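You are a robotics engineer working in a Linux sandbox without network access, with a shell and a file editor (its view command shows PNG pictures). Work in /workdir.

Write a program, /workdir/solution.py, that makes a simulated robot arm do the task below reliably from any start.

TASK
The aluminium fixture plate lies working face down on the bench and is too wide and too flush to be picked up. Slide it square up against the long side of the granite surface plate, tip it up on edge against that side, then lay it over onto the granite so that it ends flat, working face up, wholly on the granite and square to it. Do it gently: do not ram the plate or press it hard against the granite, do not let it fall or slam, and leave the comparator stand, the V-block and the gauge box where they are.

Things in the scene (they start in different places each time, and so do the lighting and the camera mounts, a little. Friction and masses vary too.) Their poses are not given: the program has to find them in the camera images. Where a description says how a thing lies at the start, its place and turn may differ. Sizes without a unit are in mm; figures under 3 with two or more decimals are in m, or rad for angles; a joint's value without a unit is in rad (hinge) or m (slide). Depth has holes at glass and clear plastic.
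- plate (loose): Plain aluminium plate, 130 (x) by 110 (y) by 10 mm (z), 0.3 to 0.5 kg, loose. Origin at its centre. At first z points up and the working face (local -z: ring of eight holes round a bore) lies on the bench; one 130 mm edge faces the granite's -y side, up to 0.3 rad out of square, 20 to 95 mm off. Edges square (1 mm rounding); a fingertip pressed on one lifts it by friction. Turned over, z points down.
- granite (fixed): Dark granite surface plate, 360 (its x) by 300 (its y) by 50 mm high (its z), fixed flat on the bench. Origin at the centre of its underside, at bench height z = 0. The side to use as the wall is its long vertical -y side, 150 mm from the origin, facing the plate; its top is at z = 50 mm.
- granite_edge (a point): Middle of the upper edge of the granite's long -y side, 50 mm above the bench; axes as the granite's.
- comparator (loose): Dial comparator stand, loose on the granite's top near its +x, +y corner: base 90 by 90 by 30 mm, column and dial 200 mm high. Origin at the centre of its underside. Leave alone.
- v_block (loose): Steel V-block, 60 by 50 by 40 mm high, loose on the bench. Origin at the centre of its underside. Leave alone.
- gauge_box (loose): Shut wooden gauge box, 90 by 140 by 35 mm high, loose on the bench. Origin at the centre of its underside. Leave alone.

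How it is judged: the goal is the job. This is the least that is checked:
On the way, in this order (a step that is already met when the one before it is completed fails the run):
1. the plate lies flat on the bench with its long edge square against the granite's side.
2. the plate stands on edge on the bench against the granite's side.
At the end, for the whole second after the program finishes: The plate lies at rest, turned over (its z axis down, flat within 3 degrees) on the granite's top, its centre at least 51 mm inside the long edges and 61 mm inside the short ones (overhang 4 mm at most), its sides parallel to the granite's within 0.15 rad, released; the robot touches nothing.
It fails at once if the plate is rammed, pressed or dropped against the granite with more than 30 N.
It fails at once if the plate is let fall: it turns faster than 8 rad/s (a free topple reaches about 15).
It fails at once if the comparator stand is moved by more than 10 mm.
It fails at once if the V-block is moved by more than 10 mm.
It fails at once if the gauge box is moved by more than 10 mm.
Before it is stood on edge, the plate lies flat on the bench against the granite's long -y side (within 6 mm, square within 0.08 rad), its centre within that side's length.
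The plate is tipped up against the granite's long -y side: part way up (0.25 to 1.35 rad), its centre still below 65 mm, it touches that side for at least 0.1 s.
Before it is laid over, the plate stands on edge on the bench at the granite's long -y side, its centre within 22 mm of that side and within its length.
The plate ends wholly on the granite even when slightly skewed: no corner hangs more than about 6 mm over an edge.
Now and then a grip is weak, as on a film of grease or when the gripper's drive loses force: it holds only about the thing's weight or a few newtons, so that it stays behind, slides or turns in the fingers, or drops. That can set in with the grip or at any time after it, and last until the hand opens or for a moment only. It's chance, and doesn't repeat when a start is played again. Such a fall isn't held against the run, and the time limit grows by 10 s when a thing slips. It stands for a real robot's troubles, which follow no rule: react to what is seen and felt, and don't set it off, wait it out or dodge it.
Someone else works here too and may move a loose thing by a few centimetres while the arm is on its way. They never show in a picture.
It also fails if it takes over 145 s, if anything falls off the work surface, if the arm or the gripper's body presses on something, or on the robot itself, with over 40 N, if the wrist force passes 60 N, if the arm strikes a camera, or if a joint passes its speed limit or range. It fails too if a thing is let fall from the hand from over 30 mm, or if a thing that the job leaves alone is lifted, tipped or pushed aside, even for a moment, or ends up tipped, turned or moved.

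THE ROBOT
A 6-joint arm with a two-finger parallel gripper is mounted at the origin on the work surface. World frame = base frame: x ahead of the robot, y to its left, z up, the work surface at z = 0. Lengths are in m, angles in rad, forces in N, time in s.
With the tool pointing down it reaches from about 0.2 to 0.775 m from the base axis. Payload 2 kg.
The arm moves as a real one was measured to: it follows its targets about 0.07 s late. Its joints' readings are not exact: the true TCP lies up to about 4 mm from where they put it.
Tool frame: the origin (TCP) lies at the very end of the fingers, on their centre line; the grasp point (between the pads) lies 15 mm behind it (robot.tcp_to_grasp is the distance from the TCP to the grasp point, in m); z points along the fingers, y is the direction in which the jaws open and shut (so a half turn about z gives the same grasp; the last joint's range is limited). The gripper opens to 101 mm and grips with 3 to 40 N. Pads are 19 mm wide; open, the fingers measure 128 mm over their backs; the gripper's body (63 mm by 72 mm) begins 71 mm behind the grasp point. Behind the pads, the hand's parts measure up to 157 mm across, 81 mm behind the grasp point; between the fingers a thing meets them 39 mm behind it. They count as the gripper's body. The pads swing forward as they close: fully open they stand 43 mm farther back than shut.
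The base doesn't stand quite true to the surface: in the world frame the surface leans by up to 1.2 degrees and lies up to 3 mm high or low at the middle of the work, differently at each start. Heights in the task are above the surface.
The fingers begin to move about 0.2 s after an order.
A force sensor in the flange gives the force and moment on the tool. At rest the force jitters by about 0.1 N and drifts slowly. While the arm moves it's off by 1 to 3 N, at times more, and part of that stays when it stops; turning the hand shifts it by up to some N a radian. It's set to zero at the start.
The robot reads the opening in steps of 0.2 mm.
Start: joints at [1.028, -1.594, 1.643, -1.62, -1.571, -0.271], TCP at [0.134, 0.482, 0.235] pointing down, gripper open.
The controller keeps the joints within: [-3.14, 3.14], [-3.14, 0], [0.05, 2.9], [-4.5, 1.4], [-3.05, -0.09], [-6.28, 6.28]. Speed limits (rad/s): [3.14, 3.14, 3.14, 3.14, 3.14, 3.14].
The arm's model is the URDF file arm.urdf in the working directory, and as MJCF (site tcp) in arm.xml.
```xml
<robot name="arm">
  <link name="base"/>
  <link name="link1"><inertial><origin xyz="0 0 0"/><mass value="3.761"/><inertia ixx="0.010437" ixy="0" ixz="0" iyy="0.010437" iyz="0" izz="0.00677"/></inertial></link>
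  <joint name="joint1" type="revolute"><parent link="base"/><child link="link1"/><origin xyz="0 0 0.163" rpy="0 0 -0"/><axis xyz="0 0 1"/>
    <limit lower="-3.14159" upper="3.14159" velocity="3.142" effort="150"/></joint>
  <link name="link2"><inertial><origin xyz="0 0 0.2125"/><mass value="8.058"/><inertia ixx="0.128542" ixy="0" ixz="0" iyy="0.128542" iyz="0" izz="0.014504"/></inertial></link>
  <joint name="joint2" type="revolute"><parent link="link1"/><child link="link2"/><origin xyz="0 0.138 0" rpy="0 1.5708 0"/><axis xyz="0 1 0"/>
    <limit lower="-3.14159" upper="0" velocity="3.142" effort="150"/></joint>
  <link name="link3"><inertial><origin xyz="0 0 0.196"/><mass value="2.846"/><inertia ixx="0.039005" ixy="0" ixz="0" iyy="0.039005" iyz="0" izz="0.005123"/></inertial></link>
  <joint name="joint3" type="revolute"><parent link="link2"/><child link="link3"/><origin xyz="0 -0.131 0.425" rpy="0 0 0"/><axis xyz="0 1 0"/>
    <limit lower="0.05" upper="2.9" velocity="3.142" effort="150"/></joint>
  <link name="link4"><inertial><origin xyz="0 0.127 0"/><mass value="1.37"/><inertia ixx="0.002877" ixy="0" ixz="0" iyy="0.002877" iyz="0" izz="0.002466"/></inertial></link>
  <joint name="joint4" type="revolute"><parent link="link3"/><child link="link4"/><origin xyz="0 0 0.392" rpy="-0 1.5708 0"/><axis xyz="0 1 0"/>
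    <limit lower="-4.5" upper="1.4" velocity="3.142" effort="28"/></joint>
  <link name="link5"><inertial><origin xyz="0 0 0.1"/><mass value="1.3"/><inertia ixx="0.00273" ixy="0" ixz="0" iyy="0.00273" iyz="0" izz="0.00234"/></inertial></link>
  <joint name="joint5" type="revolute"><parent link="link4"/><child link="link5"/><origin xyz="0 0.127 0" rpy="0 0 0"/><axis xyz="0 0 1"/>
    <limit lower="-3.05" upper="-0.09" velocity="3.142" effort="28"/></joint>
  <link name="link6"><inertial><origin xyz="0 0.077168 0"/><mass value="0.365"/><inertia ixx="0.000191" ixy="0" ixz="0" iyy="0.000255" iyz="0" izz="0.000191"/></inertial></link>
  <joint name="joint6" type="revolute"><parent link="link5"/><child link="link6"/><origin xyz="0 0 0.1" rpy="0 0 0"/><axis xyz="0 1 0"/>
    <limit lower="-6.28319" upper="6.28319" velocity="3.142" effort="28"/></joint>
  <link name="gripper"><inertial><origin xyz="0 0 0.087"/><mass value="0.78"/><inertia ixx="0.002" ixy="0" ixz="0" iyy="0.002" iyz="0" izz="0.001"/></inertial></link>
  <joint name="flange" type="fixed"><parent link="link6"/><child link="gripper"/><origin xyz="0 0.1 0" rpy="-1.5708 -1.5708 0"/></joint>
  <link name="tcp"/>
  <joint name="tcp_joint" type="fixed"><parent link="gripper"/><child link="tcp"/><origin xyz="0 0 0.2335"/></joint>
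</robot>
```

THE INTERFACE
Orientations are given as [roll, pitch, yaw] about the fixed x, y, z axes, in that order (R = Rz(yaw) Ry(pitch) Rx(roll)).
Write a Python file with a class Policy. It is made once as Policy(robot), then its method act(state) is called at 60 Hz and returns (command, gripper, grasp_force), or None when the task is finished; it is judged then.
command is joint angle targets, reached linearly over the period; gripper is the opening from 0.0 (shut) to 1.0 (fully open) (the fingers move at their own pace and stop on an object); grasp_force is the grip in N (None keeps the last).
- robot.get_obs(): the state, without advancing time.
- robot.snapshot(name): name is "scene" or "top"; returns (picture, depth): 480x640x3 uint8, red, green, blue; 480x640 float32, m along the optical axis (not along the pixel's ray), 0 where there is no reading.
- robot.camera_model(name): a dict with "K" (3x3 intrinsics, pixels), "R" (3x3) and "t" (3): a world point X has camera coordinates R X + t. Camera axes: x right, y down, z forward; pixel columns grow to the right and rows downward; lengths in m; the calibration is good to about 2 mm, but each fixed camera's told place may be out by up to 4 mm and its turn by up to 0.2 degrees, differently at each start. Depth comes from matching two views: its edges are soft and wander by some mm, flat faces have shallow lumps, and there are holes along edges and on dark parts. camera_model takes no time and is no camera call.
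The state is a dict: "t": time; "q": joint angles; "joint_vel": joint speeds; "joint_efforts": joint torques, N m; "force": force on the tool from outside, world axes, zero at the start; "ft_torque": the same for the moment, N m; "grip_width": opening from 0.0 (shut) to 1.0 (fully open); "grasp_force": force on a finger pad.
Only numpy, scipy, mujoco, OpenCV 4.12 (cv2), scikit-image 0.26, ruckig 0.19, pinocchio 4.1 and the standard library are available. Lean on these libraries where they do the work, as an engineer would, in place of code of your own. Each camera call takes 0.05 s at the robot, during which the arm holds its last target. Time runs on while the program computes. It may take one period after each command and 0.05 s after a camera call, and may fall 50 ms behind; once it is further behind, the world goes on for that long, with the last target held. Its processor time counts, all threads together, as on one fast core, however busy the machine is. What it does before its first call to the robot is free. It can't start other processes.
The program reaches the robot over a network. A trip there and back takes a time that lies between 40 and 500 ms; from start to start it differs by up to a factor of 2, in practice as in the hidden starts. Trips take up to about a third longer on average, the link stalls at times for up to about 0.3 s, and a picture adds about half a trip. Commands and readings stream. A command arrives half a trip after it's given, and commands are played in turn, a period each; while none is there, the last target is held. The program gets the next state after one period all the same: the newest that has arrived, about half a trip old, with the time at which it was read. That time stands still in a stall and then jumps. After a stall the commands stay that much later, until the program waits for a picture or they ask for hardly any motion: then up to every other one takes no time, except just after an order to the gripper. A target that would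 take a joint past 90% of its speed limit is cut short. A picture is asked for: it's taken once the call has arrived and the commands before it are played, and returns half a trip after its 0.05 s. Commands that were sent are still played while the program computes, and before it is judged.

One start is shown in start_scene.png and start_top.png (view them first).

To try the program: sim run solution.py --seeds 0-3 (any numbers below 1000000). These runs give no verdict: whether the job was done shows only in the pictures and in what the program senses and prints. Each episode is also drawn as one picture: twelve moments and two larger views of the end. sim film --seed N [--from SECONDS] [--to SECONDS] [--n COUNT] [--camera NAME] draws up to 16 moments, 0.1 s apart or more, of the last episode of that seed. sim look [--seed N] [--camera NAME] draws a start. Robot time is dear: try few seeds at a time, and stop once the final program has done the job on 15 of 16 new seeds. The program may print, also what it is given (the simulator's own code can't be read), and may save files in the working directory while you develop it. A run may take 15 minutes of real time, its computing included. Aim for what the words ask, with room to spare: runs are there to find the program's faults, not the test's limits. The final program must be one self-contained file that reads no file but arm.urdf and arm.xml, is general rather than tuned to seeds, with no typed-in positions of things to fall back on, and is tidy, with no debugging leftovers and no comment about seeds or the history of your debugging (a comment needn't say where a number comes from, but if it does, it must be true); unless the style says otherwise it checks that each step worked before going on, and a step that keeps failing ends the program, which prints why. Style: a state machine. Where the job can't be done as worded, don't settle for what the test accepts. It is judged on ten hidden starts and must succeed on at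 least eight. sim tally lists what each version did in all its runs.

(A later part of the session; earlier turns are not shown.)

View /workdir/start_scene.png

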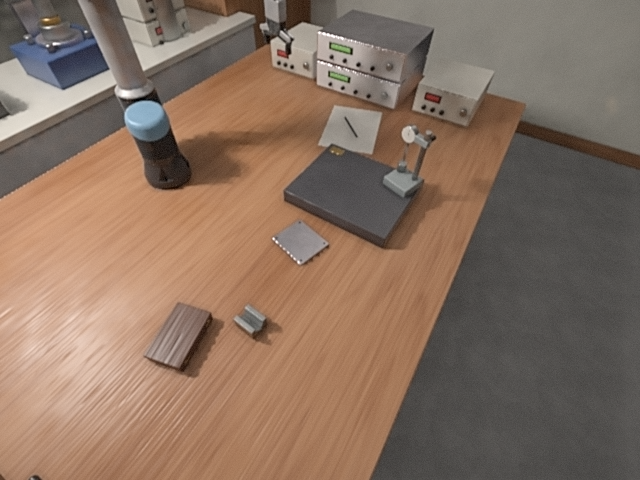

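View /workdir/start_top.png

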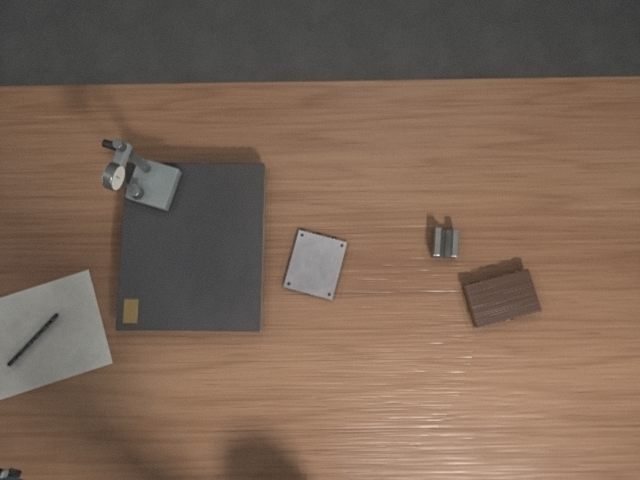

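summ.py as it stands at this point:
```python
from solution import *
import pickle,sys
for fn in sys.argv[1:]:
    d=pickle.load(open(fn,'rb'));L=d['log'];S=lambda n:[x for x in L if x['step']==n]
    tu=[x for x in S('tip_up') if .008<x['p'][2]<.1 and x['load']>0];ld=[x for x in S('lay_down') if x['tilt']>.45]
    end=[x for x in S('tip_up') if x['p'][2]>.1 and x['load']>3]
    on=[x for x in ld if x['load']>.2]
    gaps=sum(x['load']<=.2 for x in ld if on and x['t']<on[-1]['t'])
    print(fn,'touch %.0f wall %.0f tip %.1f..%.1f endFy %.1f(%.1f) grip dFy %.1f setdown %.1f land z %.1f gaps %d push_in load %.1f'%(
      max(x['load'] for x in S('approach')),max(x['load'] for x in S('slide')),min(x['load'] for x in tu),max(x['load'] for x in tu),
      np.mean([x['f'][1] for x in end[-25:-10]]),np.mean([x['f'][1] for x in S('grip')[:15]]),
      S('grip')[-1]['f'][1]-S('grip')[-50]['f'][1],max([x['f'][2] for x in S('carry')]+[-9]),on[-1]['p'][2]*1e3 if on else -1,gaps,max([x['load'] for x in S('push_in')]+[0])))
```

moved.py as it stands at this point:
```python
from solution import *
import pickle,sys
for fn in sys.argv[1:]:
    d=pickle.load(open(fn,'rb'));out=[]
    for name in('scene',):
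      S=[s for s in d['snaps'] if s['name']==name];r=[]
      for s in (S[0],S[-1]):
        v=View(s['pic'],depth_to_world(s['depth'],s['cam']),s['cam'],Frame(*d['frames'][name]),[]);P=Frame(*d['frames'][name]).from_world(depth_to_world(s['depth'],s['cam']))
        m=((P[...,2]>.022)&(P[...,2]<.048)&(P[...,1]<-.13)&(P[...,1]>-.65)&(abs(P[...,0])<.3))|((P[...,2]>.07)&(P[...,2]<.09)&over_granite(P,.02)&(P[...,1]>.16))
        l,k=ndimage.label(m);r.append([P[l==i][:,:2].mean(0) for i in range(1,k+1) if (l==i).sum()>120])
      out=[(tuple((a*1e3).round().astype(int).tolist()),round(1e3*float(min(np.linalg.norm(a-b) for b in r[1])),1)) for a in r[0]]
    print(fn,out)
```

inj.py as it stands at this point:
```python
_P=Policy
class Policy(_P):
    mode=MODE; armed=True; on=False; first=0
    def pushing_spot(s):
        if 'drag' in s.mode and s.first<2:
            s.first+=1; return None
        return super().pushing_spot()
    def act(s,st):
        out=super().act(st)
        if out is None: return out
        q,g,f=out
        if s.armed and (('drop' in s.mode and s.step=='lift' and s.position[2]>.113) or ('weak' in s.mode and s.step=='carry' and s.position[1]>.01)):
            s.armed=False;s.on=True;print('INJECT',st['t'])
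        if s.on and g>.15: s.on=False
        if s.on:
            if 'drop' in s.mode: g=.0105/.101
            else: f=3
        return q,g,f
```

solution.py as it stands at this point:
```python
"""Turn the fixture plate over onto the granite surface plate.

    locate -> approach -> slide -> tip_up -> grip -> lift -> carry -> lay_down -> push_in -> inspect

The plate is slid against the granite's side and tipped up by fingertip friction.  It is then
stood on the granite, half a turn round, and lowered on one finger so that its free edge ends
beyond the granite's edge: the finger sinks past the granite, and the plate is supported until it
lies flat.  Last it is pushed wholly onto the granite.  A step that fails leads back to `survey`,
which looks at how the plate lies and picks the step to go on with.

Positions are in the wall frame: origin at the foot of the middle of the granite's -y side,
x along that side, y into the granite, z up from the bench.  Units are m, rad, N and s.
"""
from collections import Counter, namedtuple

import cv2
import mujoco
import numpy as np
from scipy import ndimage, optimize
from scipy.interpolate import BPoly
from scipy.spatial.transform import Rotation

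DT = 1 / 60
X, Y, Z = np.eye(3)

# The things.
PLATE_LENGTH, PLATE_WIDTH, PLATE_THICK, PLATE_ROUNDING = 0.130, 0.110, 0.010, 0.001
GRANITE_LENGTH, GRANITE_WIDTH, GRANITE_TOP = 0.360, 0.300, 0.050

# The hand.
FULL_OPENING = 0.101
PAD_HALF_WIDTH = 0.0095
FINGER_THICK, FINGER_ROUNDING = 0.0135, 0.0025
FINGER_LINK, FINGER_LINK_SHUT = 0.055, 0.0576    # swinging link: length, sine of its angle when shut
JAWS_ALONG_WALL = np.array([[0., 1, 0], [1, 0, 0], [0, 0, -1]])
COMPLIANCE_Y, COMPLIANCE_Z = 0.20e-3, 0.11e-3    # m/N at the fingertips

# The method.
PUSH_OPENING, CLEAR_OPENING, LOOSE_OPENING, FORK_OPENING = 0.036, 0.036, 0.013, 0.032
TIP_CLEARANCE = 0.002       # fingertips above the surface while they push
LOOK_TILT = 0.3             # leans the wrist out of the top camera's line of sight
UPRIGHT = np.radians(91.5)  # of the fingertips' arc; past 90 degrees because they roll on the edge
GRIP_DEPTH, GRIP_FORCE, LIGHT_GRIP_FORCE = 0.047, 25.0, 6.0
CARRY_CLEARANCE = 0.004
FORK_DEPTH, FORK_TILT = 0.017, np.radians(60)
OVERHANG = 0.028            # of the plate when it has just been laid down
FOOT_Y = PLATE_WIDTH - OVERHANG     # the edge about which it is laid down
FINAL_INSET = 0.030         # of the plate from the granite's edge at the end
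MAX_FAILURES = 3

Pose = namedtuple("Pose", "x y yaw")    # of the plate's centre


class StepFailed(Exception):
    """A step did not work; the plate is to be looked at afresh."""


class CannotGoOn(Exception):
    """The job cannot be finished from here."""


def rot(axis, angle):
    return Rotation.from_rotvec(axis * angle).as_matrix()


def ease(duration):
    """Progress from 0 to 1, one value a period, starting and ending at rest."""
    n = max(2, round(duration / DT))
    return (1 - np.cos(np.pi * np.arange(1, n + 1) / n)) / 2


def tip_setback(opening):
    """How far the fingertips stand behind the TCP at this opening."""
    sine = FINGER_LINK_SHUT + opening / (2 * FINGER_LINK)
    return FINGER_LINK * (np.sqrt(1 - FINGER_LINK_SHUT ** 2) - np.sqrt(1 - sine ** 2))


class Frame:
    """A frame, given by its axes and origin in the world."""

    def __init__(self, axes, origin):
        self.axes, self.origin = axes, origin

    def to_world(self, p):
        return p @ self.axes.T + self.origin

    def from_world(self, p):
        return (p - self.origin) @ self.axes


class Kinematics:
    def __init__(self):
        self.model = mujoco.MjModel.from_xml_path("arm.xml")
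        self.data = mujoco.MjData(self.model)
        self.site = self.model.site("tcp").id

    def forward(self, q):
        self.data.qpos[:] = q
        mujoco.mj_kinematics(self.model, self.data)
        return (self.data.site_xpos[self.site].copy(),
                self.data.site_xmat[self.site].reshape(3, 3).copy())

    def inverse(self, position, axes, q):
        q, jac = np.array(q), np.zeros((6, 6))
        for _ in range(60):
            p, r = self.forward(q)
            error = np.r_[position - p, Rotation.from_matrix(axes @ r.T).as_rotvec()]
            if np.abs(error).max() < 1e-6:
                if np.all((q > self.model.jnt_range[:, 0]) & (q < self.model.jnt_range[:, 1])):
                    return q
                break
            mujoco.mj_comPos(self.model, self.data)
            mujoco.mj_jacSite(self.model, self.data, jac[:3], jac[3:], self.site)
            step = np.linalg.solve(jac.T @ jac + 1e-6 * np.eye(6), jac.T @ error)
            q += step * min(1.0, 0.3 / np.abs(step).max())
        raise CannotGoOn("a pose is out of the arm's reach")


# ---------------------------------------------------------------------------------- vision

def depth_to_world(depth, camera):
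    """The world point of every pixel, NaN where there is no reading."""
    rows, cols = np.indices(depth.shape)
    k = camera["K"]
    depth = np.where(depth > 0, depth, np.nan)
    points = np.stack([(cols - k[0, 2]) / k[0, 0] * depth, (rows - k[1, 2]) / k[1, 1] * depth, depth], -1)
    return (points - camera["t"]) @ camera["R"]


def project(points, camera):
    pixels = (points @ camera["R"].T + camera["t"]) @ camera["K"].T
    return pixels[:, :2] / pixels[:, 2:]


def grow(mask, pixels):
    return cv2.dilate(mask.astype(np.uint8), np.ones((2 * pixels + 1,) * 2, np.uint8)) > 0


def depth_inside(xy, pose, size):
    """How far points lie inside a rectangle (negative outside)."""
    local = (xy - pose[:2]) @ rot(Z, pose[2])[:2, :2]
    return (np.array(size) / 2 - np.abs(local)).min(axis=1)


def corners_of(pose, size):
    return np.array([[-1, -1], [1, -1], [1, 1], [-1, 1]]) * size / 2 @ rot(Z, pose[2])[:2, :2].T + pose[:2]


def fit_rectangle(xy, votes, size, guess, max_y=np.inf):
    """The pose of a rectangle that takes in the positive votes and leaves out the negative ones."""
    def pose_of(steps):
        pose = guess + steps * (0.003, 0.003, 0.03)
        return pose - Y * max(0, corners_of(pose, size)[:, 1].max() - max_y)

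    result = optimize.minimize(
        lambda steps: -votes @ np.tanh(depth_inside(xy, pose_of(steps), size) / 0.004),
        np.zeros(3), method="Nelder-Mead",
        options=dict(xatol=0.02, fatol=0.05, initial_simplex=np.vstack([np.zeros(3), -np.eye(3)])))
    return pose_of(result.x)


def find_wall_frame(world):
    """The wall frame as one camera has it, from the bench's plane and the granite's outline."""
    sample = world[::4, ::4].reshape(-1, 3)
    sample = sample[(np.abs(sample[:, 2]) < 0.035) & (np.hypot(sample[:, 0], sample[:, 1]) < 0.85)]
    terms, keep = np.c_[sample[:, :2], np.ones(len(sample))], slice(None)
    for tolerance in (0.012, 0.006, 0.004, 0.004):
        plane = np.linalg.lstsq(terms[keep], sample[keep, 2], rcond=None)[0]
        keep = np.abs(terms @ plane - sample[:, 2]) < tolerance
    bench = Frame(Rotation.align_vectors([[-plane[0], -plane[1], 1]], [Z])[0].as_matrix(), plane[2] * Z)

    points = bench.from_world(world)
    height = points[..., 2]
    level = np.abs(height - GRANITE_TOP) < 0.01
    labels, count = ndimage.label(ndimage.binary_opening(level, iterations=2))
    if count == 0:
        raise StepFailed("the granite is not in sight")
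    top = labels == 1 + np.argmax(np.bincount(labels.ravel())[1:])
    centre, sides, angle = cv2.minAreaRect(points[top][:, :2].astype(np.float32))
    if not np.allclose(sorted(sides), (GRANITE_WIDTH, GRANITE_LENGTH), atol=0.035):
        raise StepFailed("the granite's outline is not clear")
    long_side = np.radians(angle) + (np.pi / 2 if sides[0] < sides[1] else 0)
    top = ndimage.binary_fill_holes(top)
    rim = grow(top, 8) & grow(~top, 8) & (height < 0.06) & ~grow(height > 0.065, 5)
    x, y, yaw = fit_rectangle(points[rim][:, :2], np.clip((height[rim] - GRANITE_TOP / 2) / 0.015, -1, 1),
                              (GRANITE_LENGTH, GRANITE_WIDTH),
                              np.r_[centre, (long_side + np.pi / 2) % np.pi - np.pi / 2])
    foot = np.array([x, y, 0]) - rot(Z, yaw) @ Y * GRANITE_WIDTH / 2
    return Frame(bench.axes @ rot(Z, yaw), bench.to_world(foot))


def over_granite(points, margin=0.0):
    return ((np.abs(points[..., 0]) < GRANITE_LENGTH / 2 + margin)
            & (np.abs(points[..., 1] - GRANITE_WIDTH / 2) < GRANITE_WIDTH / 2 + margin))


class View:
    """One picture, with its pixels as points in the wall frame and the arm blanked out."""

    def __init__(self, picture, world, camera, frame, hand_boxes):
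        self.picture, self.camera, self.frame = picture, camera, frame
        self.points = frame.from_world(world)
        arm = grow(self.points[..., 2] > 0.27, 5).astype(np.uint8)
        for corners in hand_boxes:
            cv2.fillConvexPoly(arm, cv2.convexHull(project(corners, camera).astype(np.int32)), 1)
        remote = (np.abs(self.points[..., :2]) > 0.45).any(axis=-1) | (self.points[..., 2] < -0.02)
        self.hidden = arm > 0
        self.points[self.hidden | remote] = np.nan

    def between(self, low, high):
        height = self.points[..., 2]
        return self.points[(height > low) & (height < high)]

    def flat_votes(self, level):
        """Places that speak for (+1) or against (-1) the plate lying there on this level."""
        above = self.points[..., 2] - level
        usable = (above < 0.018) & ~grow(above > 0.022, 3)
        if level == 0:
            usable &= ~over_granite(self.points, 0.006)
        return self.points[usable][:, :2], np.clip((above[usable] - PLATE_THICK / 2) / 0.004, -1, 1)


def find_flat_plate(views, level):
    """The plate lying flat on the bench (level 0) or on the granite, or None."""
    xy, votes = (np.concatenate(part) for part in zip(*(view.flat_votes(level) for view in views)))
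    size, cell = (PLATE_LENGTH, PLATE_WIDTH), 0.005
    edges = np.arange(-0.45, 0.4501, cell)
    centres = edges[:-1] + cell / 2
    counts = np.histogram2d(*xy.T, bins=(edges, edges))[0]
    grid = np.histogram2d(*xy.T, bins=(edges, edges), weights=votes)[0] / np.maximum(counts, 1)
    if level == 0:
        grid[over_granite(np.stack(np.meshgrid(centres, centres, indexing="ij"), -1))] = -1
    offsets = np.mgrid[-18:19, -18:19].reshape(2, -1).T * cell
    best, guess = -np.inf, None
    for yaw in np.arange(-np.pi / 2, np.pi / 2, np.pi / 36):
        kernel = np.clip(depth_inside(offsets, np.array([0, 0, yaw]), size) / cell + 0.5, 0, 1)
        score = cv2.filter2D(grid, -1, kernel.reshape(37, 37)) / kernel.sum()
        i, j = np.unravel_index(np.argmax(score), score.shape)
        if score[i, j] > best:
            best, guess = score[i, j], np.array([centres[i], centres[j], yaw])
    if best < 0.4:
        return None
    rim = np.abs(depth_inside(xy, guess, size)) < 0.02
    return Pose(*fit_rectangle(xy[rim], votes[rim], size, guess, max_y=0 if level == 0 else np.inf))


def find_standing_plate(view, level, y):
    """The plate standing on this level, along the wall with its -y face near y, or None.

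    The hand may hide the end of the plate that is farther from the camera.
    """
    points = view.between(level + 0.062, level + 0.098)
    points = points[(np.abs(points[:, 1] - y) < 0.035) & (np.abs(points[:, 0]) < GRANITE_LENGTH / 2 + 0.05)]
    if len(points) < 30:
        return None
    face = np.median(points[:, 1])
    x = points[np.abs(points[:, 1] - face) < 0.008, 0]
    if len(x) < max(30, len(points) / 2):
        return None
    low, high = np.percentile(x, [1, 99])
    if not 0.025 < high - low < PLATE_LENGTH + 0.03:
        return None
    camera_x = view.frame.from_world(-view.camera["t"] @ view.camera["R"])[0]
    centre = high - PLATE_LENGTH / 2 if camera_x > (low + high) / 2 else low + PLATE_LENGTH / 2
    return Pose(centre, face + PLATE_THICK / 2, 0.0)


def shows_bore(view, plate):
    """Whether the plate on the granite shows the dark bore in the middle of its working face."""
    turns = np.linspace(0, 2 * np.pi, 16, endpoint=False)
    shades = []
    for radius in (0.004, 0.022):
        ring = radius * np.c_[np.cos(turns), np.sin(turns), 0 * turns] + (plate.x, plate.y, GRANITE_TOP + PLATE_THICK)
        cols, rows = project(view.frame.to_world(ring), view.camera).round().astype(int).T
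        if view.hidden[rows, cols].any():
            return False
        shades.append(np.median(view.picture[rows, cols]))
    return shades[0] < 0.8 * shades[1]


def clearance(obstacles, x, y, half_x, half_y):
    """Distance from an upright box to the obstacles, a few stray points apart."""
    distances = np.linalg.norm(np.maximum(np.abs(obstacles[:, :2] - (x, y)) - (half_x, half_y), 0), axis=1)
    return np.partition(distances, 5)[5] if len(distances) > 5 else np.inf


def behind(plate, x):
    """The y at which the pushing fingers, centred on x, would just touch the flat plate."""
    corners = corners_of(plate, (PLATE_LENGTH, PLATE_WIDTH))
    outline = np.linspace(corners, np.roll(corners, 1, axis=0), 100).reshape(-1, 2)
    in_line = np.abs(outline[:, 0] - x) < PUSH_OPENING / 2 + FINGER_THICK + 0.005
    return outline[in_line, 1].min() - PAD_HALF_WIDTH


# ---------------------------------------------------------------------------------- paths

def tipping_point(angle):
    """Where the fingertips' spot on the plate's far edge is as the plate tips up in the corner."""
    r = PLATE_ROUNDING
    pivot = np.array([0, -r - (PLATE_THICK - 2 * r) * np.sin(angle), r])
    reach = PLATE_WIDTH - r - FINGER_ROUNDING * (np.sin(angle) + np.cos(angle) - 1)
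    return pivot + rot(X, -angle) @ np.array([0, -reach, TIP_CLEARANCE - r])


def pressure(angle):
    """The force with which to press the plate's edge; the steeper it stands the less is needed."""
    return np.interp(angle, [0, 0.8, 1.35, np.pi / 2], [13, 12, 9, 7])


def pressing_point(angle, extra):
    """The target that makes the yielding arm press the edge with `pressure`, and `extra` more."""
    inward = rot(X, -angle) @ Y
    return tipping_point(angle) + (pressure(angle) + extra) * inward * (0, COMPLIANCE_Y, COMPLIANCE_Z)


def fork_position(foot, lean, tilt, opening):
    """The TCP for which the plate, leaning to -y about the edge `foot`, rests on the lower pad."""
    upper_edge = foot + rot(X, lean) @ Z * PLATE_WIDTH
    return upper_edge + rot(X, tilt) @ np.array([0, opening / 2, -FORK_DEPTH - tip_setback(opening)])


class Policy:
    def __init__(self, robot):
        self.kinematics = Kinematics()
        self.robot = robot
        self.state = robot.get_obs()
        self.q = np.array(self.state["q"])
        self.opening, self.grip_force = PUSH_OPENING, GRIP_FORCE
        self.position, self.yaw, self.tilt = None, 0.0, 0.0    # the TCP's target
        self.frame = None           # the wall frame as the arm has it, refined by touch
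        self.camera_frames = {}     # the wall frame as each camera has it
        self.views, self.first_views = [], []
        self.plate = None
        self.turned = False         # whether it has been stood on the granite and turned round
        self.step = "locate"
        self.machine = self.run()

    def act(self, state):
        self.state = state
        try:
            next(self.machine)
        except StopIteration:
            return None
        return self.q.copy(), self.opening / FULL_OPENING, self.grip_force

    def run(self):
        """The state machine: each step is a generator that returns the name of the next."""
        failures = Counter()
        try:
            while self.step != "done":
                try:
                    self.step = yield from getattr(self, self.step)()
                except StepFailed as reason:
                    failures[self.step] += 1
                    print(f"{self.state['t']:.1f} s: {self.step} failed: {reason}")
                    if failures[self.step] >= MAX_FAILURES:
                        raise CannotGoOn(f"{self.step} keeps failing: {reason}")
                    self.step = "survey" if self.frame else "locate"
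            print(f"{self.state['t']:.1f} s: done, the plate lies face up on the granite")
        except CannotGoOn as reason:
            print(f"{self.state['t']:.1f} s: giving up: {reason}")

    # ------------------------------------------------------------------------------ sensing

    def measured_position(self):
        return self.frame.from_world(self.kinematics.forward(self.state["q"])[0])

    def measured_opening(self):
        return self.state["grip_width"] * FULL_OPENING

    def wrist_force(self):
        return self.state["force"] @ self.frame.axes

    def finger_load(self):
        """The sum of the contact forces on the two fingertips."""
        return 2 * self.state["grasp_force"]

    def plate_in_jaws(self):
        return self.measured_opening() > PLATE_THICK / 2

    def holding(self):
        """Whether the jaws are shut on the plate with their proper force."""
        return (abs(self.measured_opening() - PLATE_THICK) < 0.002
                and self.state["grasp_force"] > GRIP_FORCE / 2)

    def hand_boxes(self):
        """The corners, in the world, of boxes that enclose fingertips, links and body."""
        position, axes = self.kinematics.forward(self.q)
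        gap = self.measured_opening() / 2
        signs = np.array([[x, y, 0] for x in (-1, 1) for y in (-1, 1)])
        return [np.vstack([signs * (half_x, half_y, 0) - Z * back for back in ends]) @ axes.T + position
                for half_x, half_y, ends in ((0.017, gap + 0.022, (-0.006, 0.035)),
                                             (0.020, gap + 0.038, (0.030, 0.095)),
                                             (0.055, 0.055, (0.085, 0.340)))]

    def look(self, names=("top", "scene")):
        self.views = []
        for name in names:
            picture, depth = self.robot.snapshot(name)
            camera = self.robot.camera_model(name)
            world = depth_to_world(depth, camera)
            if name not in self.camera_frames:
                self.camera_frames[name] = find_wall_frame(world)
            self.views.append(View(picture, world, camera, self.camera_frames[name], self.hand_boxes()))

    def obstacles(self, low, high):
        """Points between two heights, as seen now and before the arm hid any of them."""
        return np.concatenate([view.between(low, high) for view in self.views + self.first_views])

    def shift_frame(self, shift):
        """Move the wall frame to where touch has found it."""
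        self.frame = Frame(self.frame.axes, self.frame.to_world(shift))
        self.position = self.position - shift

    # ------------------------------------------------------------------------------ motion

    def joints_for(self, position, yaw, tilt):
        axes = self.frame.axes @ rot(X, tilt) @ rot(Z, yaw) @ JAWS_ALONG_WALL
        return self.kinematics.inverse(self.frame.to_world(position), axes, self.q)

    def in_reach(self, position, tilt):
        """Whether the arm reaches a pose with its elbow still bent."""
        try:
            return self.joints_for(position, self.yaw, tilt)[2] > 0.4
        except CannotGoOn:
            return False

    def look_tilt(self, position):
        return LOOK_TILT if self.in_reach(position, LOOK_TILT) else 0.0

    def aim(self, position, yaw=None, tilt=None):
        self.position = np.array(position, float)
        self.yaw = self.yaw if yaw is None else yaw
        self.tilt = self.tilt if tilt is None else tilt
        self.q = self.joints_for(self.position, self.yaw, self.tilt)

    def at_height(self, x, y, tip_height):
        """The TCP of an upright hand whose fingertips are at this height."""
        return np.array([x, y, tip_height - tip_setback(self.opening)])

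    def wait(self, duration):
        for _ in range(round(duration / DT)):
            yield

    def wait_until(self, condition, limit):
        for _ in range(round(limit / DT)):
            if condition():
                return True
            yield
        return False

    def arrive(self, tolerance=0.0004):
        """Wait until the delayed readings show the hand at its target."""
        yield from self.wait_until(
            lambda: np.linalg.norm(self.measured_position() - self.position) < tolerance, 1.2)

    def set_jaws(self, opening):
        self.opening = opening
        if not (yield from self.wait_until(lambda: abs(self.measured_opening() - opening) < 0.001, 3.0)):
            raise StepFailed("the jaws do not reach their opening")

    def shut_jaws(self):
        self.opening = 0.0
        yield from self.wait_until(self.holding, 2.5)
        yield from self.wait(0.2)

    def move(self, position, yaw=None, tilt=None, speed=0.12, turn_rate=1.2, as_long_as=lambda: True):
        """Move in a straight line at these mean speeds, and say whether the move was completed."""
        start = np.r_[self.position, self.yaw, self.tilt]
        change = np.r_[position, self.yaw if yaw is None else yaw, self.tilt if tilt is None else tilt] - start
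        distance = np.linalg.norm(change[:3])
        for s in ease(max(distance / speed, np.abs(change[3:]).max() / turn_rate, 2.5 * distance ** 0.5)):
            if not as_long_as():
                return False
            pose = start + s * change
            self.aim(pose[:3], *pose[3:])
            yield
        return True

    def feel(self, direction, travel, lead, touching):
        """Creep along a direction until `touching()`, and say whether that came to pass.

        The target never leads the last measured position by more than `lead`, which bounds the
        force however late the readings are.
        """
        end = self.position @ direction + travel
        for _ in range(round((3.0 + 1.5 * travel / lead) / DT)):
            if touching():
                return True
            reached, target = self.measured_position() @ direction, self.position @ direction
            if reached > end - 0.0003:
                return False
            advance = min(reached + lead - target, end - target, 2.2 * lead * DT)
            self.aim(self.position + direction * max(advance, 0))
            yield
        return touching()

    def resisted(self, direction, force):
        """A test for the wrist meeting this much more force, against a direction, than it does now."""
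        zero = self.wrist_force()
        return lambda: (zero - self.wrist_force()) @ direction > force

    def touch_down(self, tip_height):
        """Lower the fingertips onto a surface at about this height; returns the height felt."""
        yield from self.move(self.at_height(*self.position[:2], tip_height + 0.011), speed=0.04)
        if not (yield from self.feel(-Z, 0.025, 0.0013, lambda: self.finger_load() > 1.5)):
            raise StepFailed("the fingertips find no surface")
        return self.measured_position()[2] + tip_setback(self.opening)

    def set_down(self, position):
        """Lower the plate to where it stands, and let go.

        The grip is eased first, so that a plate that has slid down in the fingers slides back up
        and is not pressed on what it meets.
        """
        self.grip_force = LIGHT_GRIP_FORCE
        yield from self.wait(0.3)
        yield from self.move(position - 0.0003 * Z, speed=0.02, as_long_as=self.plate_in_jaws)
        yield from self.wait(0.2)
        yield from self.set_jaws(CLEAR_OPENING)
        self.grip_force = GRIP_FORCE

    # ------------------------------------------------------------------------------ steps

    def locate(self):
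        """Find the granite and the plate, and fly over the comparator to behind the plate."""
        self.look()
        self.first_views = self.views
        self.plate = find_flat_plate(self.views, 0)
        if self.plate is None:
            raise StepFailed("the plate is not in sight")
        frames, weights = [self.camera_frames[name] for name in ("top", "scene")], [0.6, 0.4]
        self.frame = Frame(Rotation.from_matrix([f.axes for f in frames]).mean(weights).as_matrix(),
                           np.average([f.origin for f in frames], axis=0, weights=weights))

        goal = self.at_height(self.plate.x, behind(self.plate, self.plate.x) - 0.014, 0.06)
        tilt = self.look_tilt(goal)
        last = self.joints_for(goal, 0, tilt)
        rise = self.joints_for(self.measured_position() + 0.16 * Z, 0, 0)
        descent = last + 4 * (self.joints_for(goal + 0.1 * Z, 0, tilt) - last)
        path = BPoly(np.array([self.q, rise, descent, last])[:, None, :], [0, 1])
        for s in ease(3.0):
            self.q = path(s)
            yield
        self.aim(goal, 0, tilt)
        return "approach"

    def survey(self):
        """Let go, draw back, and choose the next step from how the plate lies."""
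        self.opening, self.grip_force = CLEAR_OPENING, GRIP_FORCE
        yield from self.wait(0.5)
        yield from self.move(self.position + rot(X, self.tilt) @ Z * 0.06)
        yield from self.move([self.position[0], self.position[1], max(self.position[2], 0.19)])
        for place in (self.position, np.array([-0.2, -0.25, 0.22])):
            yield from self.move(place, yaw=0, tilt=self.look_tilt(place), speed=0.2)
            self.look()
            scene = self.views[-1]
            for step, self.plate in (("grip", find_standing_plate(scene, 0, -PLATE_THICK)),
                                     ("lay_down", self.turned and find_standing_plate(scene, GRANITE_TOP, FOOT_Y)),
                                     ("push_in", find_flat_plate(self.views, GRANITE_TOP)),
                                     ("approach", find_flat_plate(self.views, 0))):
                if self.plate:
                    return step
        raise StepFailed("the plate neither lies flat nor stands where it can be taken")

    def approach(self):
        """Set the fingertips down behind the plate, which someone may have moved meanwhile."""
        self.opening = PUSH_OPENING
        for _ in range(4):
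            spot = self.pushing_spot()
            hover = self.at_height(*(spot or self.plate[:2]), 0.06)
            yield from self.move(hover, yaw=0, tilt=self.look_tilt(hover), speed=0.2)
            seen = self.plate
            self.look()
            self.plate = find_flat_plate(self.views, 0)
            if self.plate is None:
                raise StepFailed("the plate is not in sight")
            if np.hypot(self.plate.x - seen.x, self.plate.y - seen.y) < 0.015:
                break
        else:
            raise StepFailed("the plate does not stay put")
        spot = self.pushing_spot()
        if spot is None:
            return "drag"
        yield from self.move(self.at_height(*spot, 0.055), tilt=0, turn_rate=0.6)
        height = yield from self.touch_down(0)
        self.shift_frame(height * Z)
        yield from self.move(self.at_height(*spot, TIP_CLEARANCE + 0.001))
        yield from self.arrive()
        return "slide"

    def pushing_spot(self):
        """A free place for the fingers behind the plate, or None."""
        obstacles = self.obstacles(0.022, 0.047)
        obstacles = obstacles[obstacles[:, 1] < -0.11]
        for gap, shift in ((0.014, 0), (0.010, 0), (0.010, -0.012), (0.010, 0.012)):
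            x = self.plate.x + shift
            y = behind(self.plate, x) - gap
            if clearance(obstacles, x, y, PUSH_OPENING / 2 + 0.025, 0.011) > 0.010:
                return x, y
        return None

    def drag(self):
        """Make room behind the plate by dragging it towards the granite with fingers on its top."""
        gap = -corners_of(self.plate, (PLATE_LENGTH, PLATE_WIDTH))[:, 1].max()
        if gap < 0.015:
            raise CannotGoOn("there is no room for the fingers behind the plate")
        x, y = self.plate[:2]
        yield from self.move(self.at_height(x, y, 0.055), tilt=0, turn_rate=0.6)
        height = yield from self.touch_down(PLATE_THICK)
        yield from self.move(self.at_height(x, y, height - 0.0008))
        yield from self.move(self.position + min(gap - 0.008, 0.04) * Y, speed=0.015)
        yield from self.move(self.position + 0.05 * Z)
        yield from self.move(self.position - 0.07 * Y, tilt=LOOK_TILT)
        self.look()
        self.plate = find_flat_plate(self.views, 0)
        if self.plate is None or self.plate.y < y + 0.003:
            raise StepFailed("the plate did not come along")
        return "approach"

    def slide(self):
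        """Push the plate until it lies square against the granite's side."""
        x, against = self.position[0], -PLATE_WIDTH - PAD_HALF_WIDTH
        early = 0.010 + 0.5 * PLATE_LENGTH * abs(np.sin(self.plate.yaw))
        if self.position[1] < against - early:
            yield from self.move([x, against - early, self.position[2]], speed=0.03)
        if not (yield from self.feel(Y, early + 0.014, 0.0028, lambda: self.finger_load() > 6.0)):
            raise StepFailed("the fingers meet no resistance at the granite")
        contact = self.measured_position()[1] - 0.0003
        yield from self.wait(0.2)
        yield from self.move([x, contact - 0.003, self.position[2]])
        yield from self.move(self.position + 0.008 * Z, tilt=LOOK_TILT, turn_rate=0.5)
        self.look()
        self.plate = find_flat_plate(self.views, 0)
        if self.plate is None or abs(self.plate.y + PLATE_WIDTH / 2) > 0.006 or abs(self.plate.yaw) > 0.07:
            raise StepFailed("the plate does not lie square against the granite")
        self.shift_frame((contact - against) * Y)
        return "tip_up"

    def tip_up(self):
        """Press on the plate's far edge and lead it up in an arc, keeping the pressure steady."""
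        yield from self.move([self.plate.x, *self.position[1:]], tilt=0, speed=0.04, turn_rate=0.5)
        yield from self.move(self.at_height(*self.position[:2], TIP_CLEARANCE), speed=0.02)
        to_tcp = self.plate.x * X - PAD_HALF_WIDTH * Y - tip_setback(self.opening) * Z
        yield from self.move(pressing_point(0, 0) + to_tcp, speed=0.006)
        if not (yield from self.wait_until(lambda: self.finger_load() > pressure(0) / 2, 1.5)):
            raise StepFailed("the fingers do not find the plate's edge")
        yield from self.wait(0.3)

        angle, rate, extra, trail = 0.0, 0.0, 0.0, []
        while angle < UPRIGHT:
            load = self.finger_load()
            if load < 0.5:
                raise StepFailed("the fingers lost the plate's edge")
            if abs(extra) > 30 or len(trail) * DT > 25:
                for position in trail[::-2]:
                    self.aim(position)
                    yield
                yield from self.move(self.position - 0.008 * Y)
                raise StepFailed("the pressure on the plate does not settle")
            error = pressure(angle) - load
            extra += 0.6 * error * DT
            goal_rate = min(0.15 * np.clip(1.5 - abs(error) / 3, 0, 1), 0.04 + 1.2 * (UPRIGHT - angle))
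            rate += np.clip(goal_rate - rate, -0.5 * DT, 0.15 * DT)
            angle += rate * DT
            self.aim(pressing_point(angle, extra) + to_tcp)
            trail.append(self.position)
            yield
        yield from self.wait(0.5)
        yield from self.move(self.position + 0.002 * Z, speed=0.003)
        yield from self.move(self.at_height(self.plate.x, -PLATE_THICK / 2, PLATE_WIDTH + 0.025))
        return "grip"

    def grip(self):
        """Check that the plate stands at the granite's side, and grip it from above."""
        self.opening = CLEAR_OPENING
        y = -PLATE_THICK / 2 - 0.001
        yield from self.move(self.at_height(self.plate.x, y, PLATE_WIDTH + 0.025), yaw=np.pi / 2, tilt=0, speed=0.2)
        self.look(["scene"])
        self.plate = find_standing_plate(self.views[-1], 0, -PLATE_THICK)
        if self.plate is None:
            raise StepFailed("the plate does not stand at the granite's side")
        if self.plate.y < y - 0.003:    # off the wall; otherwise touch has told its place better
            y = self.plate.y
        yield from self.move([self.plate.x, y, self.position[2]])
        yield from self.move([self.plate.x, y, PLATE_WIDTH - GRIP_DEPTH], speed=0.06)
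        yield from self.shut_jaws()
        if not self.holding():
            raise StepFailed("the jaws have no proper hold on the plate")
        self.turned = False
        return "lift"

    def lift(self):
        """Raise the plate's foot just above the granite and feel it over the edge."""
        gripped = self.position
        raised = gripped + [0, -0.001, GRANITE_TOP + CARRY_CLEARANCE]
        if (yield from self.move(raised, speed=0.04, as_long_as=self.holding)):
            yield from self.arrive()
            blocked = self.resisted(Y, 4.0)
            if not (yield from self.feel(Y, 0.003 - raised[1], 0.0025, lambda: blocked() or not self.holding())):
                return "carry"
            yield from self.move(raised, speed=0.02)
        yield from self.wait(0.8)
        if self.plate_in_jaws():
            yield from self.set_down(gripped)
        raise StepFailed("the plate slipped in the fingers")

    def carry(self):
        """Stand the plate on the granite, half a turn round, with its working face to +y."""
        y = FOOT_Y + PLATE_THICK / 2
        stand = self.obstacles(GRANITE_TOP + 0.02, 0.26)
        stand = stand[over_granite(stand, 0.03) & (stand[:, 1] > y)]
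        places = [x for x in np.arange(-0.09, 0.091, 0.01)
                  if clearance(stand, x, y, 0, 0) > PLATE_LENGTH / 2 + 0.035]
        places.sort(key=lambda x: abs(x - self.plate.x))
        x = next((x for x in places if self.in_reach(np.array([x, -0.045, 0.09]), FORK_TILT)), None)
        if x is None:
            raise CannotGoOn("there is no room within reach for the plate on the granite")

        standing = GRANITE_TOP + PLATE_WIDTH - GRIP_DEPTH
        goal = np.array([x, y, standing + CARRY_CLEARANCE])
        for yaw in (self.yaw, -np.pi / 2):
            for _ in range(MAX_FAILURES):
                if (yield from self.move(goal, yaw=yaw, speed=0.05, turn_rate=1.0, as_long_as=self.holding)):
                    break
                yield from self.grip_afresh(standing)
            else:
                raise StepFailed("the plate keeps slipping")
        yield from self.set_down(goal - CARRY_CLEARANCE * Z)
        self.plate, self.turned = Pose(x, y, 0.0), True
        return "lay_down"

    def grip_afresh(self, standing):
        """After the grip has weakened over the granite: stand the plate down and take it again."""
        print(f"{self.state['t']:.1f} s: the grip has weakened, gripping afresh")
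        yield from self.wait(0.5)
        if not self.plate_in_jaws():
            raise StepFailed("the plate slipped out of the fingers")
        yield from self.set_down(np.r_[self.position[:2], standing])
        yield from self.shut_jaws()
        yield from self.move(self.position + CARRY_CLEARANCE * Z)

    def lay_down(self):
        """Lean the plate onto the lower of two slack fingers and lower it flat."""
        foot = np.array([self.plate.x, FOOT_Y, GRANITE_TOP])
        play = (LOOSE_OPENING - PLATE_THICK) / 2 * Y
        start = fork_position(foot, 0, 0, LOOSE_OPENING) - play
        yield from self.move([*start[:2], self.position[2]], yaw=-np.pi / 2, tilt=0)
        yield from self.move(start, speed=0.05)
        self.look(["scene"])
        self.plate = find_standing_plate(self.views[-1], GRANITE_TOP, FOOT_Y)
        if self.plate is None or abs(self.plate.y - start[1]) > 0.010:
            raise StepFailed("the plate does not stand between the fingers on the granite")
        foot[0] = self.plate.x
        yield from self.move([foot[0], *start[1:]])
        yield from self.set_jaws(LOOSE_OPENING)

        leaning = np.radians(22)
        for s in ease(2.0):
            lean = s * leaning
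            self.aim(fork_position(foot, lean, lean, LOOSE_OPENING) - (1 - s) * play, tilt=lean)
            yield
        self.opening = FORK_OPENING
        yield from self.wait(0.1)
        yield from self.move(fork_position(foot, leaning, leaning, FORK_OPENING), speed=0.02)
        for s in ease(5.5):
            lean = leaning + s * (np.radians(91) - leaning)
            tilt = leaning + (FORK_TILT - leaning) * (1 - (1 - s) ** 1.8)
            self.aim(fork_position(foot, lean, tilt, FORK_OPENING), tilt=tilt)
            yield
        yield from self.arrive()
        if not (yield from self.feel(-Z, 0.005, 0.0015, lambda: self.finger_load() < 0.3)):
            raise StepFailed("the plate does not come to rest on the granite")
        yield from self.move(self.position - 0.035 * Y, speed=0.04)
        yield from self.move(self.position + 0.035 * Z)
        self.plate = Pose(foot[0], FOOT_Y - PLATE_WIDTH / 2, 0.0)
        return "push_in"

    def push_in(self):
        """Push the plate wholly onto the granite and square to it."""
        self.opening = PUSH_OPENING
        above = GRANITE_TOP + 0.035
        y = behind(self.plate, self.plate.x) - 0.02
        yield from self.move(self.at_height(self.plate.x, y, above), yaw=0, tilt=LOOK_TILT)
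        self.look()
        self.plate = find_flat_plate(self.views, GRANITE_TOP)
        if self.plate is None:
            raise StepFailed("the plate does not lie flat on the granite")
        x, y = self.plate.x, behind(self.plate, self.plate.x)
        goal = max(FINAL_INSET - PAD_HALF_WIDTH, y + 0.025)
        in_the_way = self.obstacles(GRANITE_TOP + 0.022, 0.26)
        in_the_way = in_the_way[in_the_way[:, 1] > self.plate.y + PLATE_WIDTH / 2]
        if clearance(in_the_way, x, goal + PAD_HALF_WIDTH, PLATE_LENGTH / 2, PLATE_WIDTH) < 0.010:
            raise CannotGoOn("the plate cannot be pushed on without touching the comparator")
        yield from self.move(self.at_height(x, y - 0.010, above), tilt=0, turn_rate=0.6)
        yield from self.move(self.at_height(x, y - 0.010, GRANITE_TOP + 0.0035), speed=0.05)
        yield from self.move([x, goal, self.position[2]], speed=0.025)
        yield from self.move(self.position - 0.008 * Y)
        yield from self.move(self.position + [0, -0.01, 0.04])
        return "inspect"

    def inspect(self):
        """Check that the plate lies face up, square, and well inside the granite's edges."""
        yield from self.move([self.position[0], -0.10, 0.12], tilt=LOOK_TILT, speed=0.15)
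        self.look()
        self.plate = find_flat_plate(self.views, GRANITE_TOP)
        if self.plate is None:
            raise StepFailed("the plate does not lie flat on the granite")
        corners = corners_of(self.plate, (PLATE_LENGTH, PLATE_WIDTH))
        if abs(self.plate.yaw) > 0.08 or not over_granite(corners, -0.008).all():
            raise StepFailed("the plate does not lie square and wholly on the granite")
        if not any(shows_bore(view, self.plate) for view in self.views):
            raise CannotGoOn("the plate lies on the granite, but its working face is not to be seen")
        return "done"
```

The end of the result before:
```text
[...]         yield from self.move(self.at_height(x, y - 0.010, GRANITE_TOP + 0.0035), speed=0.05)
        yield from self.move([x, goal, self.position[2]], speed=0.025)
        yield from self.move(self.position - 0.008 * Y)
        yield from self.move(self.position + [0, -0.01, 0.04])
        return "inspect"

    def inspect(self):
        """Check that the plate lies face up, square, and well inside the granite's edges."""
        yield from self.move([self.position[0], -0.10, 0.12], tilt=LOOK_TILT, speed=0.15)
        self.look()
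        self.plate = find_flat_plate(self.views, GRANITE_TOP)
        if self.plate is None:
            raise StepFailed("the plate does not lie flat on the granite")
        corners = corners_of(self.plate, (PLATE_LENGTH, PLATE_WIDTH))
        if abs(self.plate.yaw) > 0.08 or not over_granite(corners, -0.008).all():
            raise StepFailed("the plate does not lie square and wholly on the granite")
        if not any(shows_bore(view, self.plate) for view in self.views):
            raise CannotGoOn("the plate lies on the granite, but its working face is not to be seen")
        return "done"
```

```bash
cd /workdir; python - <<'E'
s=open('solution.py').read()
def rep(a,b):
    global s
    assert s.count(a)==1,a
    s=s.replace(a,b)
rep("def arrive(self, tolerance=0.0004):","def arrive(self):")
rep("self.position) < tolerance, 1.2)","self.position) < 0.0006, 1.2)")
rep('''            for step, self.plate in (("grip", find_standing_plate(scene, 0, -PLATE_THICK)),
                                     ("lay_down", self.turned and find_standing_plate(scene, GRANITE_TOP, FOOT_Y)),
                                     ("push_in", find_flat_plate(self.views, GRANITE_TOP)),
                                     ("approach", find_flat_plate(self.views, 0))):
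                if self.plate:
                    return step
''','''            sightings = {"grip": find_standing_plate(scene, 0, -PLATE_THICK),
                         "lay_down": find_standing_plate(scene, GRANITE_TOP, FOOT_Y) if self.turned else None,
                         "push_in": find_flat_plate(self.views, GRANITE_TOP),
                         "approach": find_flat_plate(self.views, 0)}
            for step, plate in sightings.items():
                if plate is not None:
                    self.plate = plate
                    return step
''')
rep('''        angle, rate, extra, trail = 0.0, 0.0, 0.0, []
''','''        angle, rate, extra, untouched, trail = 0.0, 0.0, 0.0, 0.0, []
''')
rep('''            if load < 0.5:
''','''            untouched = untouched + DT if load < 0.5 else 0.0
            if untouched > 0.4:
''')
rep('''                for position in trail[::-2]:
''','''                for position in trail[::-2]:    # lower the plate the way it came
''')
rep('''        yield from self.set_down(np.r_[self.position[:2], standing])
''','''        yield from self.set_down(np.array([self.position[0], max(self.position[1], 1.5 * PLATE_THICK), standing]))
''')
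rep('''        self.turned = False         # whether it has''','''        self.turned = False         # whether the plate has''')
open('solution.py','w').write(s)
E
cat solution.py devtail.py > dev.py; (cat dev.py; echo "MODE='drop'"; sed 's/s.position\[2\]>.113/s.position[2]>.085/' inj.py) > d1.py; sim run d1.py --seeds 19 | tee out.txt; sim run dev.py --seeds 20-22 | tee -a out.txt; python summ.py $(grep -o 'data/run_[0-9]*.pkl' out.txt); python moved.py $(grep -o 'data/run_[0-9]*.pkl' out.txt)
```

```text
seed 19: stopped at 44.68 s: the force at the wrist passed 60 N (44.68 s, 0.48 s of it while the program computed)
  peaks (forces smoothed over 0.04 s; joint_speed as a share of its limit): {'wrist_N': 60.94, 'joint_speed': 0.59}
  printed:
       flat 0 [ -23.771 -109.169    0.024]
    0.0 locate
    4.5 approach
       flat 0 [ -23.228 -110.57     0.042]
       shift [0.  0.  2.2]
    13.3 slide
       flat 0 [-21.307 -55.499   0.003]
       shift [-0.   -3.24 -0.  ]
    19.1 tip_up
    36.5 grip
       standing 0 [-23.7  -5.1]
    40.9 lift
    INJECT 41.45
seed 19 drawn, picture: /workdir/pics/film_23_19.png
1 run
seed 20: ran (85.88 s, 0.84 s of it while the program computed)
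  peaks (forces smoothed over 0.04 s; joint_speed as a share of its limit): {'wrist_N': 31.58, 'joint_speed': 0.59}
  printed:
       flat 0 [ -20.496 -145.064    0.288]
    0.0 locate
    4.5 approach
       flat 0 [ -21.026 -145.587    0.283]
       shift [-0.   -0.   -1.65]
    15.7 slide
       flat 0 [ -2.588 -55.243   0.004]
       shift [0.   3.07 0.  ]
    28.1 tip_up
    45.6 grip
       standing 0 [-2.2 -4.6]
    50.1 lift
    55.0 carry
    61.5 lay_down
       standing 0.05 [ 3.5 87.5]
    73.8 push_in
       flat 0.05 [ 1.893 31.144 -0.024]
    81.4 inspect
       flat 0.05 [ 2.082 84.769  0.023]
    82.2 s: done, the plate lies face up on the granite
    82.2 done
    data/run_85467.pkl origin [ 0.48   0.085 -0.001]
seed 21: ran (94.78 s, 0.99 s of it while the program computed)
  peaks (forces smoothed over 0.04 s; joint_speed as a share of its limit): {'wrist_N': 30.11, 'joint_speed': 0.59}
  printed:
       flat 0 [ -5.626 -96.845  -0.225]
    0.0 locate
    4.4 approach
       flat 0 [ -6.555 -97.567  -0.219]
       shift [0.   0.   1.37]
    13.7 slide
       flat 0 [-22.024 -57.067   0.027]
       shift [-0.   -4.05 -0.  ]
    21.6 tip_up
    39.3 grip
       standing 0 [-21.   -5.4]
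    43.8 lift
    50.6 s: lift failed: the plate slipped in the fingers
    50.6 survey
       standing 0 [-10.9  -7.1]
       flat 0.05 None
       flat 0 None
    53.5 grip
       standing 0 [-9.4 -7.5]
    59.6 lift
    64.4 carry
    70.9 lay_down
       standing 0.05 [-11.1  85.8]
    83.2 push_in
       flat 0.05 [-9.089 29.98   0.03 ]
    90.7 inspect
       flat 0.05 [-8.082 84.056  0.008]
    91.5 s: done, the plate lies face up on the granite
    91.5 done
    data/run_56953.pkl origin [ 0.453 -0.008  0.007]
seed 22: ran (96.73 s, 1.0 s of it while the program computed)
  peaks (forces smoothed over 0.04 s; joint_speed as a share of its limit): {'wrist_N': 21.1, 'joint_speed': 0.59}
  printed:
       flat 0 [-15.29  -95.65    0.217]
    0.0 locate
    4.6 approach
       flat 0 [-15.633 -95.599   0.212]
       shift [-0.   -0.   -0.37]
    15.6 slide
       flat 0 [ -1.557 -55.      0.   ]
       shift [-0.   -0.13 -0.  ]
    24.6 tip_up
    42.3 grip
       standing 0 [-6. -5.]
    47.3 lift
    51.6 s: lift failed: the plate slipped in the fingers
    51.6 survey
       standing 0 [-8.1 -7.7]
       flat 0.05 None
       flat 0 None
    54.5 grip
       standing 0 [-8.5 -8.1]
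    60.9 lift
    65.8 carry
    72.3 lay_down
       standing 0.05 [-18.9  87.3]
    84.9 push_in
       flat 0.05 [-15.493  32.143   0.01 ]
    92.4 inspect
       flat 0.05 [-15.405  86.052  -0.   ]
    93.3 s: done, the plate lies face up on the granite
    93.3 done
    data/run_69005.pkl origin [0.556 0.099 0.001]
seed 20 drawn, picture: /workdir/pics/film_26_20.png
seed 21 drawn, picture: /workdir/pics/film_26_21.png
seed 22 drawn, picture: /workdir/pics/film_26_22.png
3 run
data/run_85467.pkl touch 29 wall 17 tip 9.5..12.2 endFy -3.8(-0.5) grip dFy -0.6 setdown 12.3 land z 56.7 gaps 0 push_in load 1.6
data/run_56953.pkl touch 29 wall 17 tip 8.3..11.2 endFy -0.8(-0.4) grip dFy -0.4 setdown 6.5 land z 54.2 gaps 0 push_in load 0.9
data/run_69005.pkl touch 19 wall 16 tip 8.8..11.7 endFy -3.5(-0.9) grip dFy -0.0 setdown 7.7 land z 56.4 gaps 0 push_in load 0.9
data/run_85467.pkl [((130, 216), 1.6), ((-54, -535), 0.7), ((114, -427), 1.0), ((136, -453), 0.4)]
data/run_56953.pkl [((137, 229), 1.3), ((75, -390), 0.5), ((207, -252), 1.2), ((216, -285), 1.2)]
data/run_69005.pkl [((114, 223), 1.5), ((-115, -508), 0.9), ((22, -441), 0.4), ((35, -471), 0.8)]
```

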